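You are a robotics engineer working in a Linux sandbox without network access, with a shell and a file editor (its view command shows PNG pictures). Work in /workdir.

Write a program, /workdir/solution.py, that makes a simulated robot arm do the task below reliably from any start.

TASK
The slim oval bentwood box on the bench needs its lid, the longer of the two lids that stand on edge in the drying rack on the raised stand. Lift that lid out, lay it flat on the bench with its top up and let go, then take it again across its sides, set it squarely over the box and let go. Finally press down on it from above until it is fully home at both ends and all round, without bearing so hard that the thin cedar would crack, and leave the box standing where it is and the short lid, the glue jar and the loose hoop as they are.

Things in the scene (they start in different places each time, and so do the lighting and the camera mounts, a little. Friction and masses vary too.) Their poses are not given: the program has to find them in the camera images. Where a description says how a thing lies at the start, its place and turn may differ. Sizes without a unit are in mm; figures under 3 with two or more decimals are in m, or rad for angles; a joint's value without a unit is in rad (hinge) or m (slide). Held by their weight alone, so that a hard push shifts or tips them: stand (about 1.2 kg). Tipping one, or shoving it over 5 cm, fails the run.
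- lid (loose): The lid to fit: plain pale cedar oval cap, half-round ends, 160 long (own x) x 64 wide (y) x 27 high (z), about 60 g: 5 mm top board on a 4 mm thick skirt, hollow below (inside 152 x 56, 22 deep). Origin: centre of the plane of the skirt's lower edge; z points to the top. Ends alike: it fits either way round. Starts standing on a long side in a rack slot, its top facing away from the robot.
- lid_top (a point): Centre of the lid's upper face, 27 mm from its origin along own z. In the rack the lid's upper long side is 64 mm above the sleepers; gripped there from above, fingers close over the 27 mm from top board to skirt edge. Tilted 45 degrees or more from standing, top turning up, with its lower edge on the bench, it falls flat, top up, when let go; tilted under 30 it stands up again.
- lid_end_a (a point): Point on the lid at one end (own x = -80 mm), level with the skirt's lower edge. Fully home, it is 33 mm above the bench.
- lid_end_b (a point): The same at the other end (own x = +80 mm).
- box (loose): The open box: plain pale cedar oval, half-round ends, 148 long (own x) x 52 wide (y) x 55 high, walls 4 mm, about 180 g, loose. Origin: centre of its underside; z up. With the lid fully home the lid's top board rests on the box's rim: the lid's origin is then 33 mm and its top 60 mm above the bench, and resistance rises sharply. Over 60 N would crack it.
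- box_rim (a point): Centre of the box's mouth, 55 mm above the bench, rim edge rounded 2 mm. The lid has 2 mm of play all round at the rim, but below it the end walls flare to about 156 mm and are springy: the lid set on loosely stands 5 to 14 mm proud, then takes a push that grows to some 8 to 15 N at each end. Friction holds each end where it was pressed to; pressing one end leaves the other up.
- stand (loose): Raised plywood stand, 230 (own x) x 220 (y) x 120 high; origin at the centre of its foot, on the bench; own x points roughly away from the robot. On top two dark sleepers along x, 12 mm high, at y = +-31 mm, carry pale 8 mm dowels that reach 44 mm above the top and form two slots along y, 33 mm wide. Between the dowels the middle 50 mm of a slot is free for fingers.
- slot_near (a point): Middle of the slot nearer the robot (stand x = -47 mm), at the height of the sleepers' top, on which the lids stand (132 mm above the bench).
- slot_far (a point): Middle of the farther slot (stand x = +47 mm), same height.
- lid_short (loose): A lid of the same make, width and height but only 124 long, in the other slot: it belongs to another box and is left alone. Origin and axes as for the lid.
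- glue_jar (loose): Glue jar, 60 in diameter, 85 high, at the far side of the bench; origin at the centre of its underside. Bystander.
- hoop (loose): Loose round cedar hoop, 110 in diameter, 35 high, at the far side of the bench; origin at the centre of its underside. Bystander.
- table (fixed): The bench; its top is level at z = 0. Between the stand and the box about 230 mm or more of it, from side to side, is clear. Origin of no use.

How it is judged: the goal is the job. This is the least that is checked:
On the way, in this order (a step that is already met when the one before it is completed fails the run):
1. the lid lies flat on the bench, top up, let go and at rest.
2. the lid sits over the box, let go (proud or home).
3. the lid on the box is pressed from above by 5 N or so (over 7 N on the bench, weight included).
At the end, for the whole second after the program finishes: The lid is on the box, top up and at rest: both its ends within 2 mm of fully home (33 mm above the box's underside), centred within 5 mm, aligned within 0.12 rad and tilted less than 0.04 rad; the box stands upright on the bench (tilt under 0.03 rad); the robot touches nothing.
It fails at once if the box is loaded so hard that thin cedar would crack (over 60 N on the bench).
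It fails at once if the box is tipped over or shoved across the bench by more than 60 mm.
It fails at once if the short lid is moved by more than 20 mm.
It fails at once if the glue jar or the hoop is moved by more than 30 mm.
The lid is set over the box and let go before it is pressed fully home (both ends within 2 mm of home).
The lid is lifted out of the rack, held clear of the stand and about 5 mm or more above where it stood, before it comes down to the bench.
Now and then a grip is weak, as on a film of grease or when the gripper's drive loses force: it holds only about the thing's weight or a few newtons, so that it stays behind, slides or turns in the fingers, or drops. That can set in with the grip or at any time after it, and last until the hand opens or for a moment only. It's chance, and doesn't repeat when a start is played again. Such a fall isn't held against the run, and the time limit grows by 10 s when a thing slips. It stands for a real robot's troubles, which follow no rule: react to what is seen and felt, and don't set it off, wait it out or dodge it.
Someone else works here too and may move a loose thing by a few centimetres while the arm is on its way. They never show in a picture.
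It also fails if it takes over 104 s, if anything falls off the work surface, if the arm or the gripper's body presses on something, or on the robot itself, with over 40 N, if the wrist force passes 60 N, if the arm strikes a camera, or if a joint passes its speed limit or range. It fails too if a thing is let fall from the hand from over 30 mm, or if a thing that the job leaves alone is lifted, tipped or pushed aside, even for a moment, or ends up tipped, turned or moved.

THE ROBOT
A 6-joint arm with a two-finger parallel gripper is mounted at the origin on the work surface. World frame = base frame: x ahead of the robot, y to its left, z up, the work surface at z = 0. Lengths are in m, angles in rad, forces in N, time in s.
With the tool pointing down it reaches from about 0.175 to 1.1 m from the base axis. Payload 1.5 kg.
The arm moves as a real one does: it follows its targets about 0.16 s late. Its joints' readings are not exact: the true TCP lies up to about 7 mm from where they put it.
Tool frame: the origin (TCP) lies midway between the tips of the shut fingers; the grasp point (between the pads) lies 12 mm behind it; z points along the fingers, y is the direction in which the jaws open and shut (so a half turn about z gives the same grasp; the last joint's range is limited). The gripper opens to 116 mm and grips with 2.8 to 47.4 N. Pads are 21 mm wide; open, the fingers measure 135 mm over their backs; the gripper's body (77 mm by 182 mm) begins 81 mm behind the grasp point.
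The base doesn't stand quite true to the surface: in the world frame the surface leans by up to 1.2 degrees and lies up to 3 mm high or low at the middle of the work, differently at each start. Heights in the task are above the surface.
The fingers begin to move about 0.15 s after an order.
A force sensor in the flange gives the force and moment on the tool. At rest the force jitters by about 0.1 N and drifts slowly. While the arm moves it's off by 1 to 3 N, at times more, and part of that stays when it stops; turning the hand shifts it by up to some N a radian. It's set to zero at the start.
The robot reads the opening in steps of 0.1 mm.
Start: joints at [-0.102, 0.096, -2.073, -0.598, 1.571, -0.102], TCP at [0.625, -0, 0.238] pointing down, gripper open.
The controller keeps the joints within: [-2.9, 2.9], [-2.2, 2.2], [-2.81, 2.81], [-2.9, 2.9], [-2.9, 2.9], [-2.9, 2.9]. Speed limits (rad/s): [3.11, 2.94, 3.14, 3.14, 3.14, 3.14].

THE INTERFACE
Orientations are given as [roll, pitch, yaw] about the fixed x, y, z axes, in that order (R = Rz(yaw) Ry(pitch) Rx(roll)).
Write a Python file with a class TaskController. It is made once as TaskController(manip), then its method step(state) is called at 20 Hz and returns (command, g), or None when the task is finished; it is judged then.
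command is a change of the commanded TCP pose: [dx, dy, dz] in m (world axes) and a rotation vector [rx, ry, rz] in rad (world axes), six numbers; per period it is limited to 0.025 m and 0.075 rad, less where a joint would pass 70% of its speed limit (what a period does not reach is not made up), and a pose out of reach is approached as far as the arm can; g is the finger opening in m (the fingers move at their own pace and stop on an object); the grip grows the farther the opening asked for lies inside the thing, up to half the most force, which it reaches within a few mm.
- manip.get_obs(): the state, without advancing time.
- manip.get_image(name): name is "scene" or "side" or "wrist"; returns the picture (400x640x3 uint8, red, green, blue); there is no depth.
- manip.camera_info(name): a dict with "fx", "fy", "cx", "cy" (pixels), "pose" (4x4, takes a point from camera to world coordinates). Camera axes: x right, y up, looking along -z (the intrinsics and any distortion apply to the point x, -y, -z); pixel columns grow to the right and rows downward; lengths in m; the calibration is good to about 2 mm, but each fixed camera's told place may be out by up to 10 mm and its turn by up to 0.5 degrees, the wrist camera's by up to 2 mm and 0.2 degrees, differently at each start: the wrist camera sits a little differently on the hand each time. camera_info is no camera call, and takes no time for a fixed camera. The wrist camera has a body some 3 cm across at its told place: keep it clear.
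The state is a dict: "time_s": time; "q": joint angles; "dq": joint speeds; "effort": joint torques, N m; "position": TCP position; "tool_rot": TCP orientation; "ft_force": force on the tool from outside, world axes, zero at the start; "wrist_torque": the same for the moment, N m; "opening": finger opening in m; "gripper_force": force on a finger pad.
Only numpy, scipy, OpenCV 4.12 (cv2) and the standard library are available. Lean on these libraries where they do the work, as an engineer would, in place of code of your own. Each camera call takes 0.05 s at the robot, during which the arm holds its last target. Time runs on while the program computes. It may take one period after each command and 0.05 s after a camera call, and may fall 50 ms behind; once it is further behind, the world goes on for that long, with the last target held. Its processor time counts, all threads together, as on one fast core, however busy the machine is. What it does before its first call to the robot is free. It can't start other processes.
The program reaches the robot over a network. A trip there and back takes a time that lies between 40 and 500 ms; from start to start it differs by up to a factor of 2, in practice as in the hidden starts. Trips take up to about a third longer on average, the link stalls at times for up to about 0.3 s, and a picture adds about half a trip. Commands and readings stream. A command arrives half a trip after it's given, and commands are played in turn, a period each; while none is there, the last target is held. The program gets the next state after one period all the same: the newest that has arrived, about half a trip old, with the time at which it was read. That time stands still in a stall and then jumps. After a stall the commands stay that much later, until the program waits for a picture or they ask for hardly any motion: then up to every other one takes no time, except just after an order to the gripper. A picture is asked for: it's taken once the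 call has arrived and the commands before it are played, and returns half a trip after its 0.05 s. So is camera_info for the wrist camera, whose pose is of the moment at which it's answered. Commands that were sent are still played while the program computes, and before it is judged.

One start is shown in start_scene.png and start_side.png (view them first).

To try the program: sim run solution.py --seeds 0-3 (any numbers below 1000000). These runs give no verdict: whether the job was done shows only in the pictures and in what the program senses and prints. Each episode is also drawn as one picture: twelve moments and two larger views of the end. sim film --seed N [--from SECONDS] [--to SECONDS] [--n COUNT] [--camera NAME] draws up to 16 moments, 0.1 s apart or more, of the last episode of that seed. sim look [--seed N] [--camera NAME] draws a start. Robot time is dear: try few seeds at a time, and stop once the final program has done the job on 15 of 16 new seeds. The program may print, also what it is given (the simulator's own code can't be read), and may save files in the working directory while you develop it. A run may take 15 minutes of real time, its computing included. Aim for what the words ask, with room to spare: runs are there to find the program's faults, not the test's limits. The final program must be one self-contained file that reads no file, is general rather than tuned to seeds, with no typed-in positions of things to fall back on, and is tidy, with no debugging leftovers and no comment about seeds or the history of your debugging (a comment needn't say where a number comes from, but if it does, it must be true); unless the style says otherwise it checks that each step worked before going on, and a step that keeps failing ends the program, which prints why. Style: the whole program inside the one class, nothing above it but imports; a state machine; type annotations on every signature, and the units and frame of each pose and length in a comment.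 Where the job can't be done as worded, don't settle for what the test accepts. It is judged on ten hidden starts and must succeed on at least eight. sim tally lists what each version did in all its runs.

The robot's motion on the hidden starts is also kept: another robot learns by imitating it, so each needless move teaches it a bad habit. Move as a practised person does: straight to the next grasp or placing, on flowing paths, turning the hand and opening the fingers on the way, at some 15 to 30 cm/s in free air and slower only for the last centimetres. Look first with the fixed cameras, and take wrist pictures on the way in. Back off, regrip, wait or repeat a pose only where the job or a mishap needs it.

```bash
cd /workdir; ls -la; sim --help; nproc; python3 -V
```

View /workdir/start_scene.png

View /workdir/start_side.png

```text
total 692
drwxr-xr-x  3 agent agent   4096 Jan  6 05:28 .
drwxr-xr-x 23 root  root    4096 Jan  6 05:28 ..
drwxr-xr-x  2 agent agent   4096 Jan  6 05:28 pics
-rw-r--r--  1 agent agent 344118 Jan  1  1970 start_scene.png
-rw-r--r--  1 agent agent 344619 Jan  1  1970 start_side.png
usage: sim [-h] {run,look,film,tally} ...

positional arguments:
  {run,look,film,tally}

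options:
  -h, --help            show this help message and exit
4
Python 3.13.15
```

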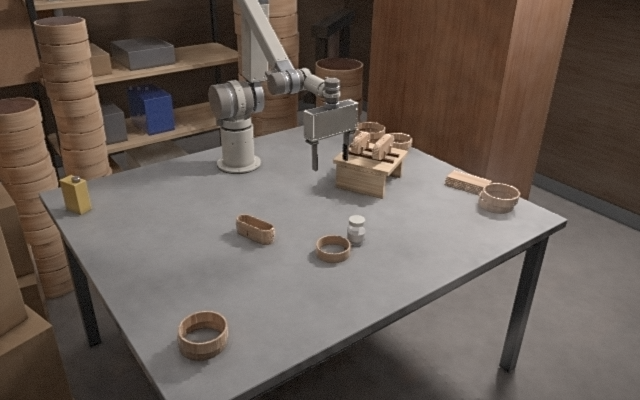

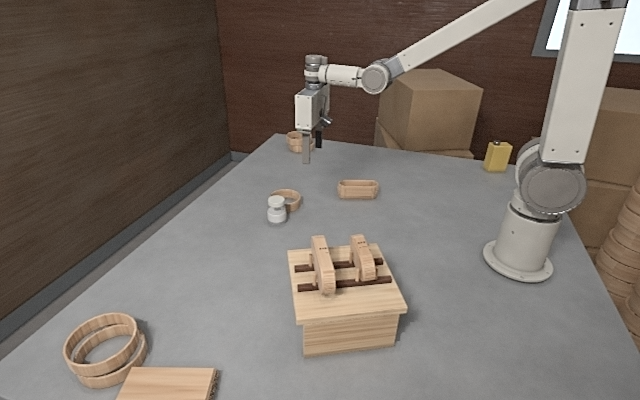

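```bash
cd /workdir; for c in run look film tally; do sim $c --help; done; for s in 0 1 2 3; do sim look --seed $s; done; ls pics; python3 -c "import cv2,scipy,numpy;print(cv2.__version__,scipy.__version__,numpy.__version__)"; pip list 2>/dev/null
```

```text
usage: sim run [-h] [--seeds SEEDS] [--film] program

positional arguments:
  program

options:
  -h, --help     show this help message and exit
  --seeds SEEDS
  --film
usage: sim look [-h] [--seed SEED] [--camera CAMERA]

options:
  -h, --help       show this help message and exit
  --seed SEED
  --camera CAMERA
usage: sim film [-h] [--seed SEED] [--from START] [--to STOP] [--n N]
                [--camera CAMERA]

options:
  -h, --help       show this help message and exit
  --seed SEED
  --from START
  --to STOP
  --n N
  --camera CAMERA
usage: sim tally [-h] [program]

positional arguments:
  program

options:
  -h, --help  show this help message and exit
picture: /workdir/pics/look_1.png
picture: /workdir/pics/look_2.png
picture: /workdir/pics/look_3.png
picture: /workdir/pics/look_4.png
look_1.png
look_2.png
look_3.png
look_4.png
4.12.0 1.16.1 2.3.5
```

View /workdir/pics/look_1.png

View /workdir/pics/look_2.png

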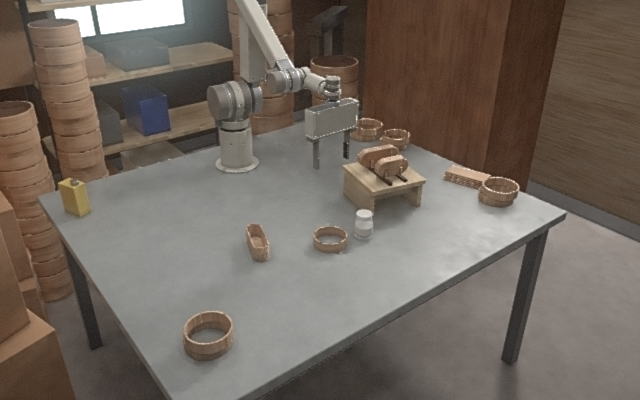

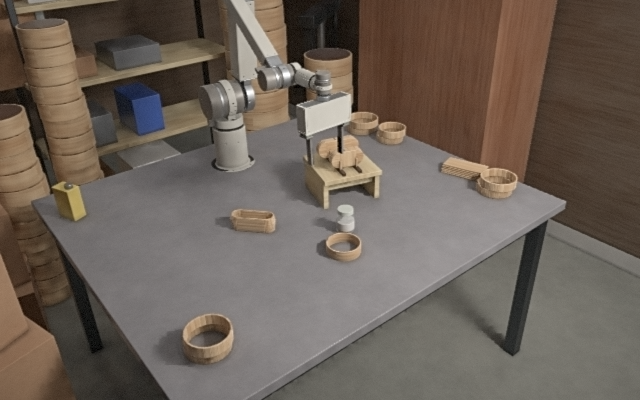

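```bash
cd /workdir; mkdir -p data; cat > probe0.py <<'E'
import numpy as np, cv2, pickle, time, os
class TaskController:
    def __init__(s, m):
        s.m=m
    def step(s, st):
        d={'st':st}
        for n in ('scene','side','wrist'):
            d[n]=s.m.get_image(n); print(n,s.m.get_obs()['time_s']); d[n+'_i']=s.m.camera_info(n); print(n,s.m.get_obs()['time_s'],d[n+'_i'])
        print(st)
        k=len([f for f in os.listdir('/workdir/data') if f.startswith('p0_')])
        pickle.dump(d,open(f'/workdir/data/p0_{k}.pkl','wb'))
        return None
E
sim run probe0.py --seeds 0; ls data pics
for s in 4 5 6 7 8 9 10 11; do sim look --seed $s; done;  for s in 0 1 2 3 4 5 6 7 8 9 10 11; do sim look --seed $s --camera side; done
```

```text
seed 0: ran (2.06 s)
  peaks (forces smoothed over 0.04 s; joint_speed as a share of its limit): {'wrist_N': 0.03, 'joint_speed': 0.0}
  printed:
    scene 0.15
    scene 0.15 {'fx': 548.9309818557913, 'fy': 548.9309818557913, 'cx': 320.6523146286922, 'cy': 194.47002046982843, 'pose': array([[ 0.61659062, -0.3780819 ,  0.69055781,  1.88516732],
           [ 0.78714384,  0.27950887, -0.54979939, -1.03801905],
           [ 0.01485217,  0.88256947,  0.46994738,  1.01021343],
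           [ 0.        ,  0.        ,  0.        ,  1.        ]])}
    side 0.3583
    side 0.3583 {'fx': 368.64672622383415, 'fy': 368.64672622383415, 'cx': 319.88896957615594, 'cy': 193.75457053781366, 'pose': array([[-0.9549216 ,  0.14491113, -0.25908588,  0.29551465],
           [-0.2968165 , -0.48068915,  0.82512903,  0.9552098 ],
           [-0.00496939,  0.8648345 ,  0.50203247,  0.69499939],
           [ 0.        ,  0.        ,  0.        ,  1.        ]])}
    wrist 0.5833
    wrist 0.7083 {'fx': 426.3781729259914, 'fy': 426.3781729259914, 'cx': 325.6552477014011, 'cy': 201.99088886150284, 'pose': array([[-5.47989249e-04,  9.69017749e-01,  2.46990489e-01,
             6.97777814e-01],
           [-9.99998897e-01, -8.72020122e-04,  1.20253348e-03,
            -6.62895368e-04],
           [ 1.38065696e-03, -2.46989557e-01,  9.69017158e-01,
             4.16641226e-01],
           [ 0.00000000e+00,  0.00000000e+00,  0.00000000e+00,
             1.00000000e+00]])}
    {'time_s': 0.0, 'q': array([-0.10251787,  0.09600108, -2.07378776, -0.59746745,  1.57080488,
           -0.10256209]), 'dq': array([ 0.00125749, -0.0009487 , -0.00316225, -0.00136749, -0.00202515,
            0.00028426]), 'effort': array([-2.34734783e-01, -2.85220738e+01,  2.09077166e+01, -2.37568857e+00,
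           -9.21642641e-03,  2.12931468e-03]), 'position': array([6.24545785e-01, 7.09239477e-06, 2.37715921e-01]), 'tool_rot': array([-3.14142801e+00,  1.51617202e-03,  4.43377788e-05]), 'ft_force': array([0., 0., 0.]), 'wrist_torque': array([-4.28792930e-05, -6.03325352e-04,  3.64957780e-04]), 'gripper_force': 0.0, 'opening': 0.116035}
1 run
data:
p0_0.pkl

pics:
look_1.png
look_2.png
look_3.png
look_4.png
picture: /workdir/pics/look_5.png
picture: /workdir/pics/look_6.png
picture: /workdir/pics/look_7.png
picture: /workdir/pics/look_8.png
picture: /workdir/pics/look_9.png
picture: /workdir/pics/look_10.png
picture: /workdir/pics/look_11.png
picture: /workdir/pics/look_12.png
picture: /workdir/pics/look_13.png
picture: /workdir/pics/look_14.png
picture: /workdir/pics/look_15.png
picture: /workdir/pics/look_16.png
picture: /workdir/pics/look_17.png
picture: /workdir/pics/look_18.png
picture: /workdir/pics/look_19.png
picture: /workdir/pics/look_20.png
picture: /workdir/pics/look_21.png
picture: /workdir/pics/look_22.png
picture: /workdir/pics/look_23.png
picture: /workdir/pics/look_24.png
```

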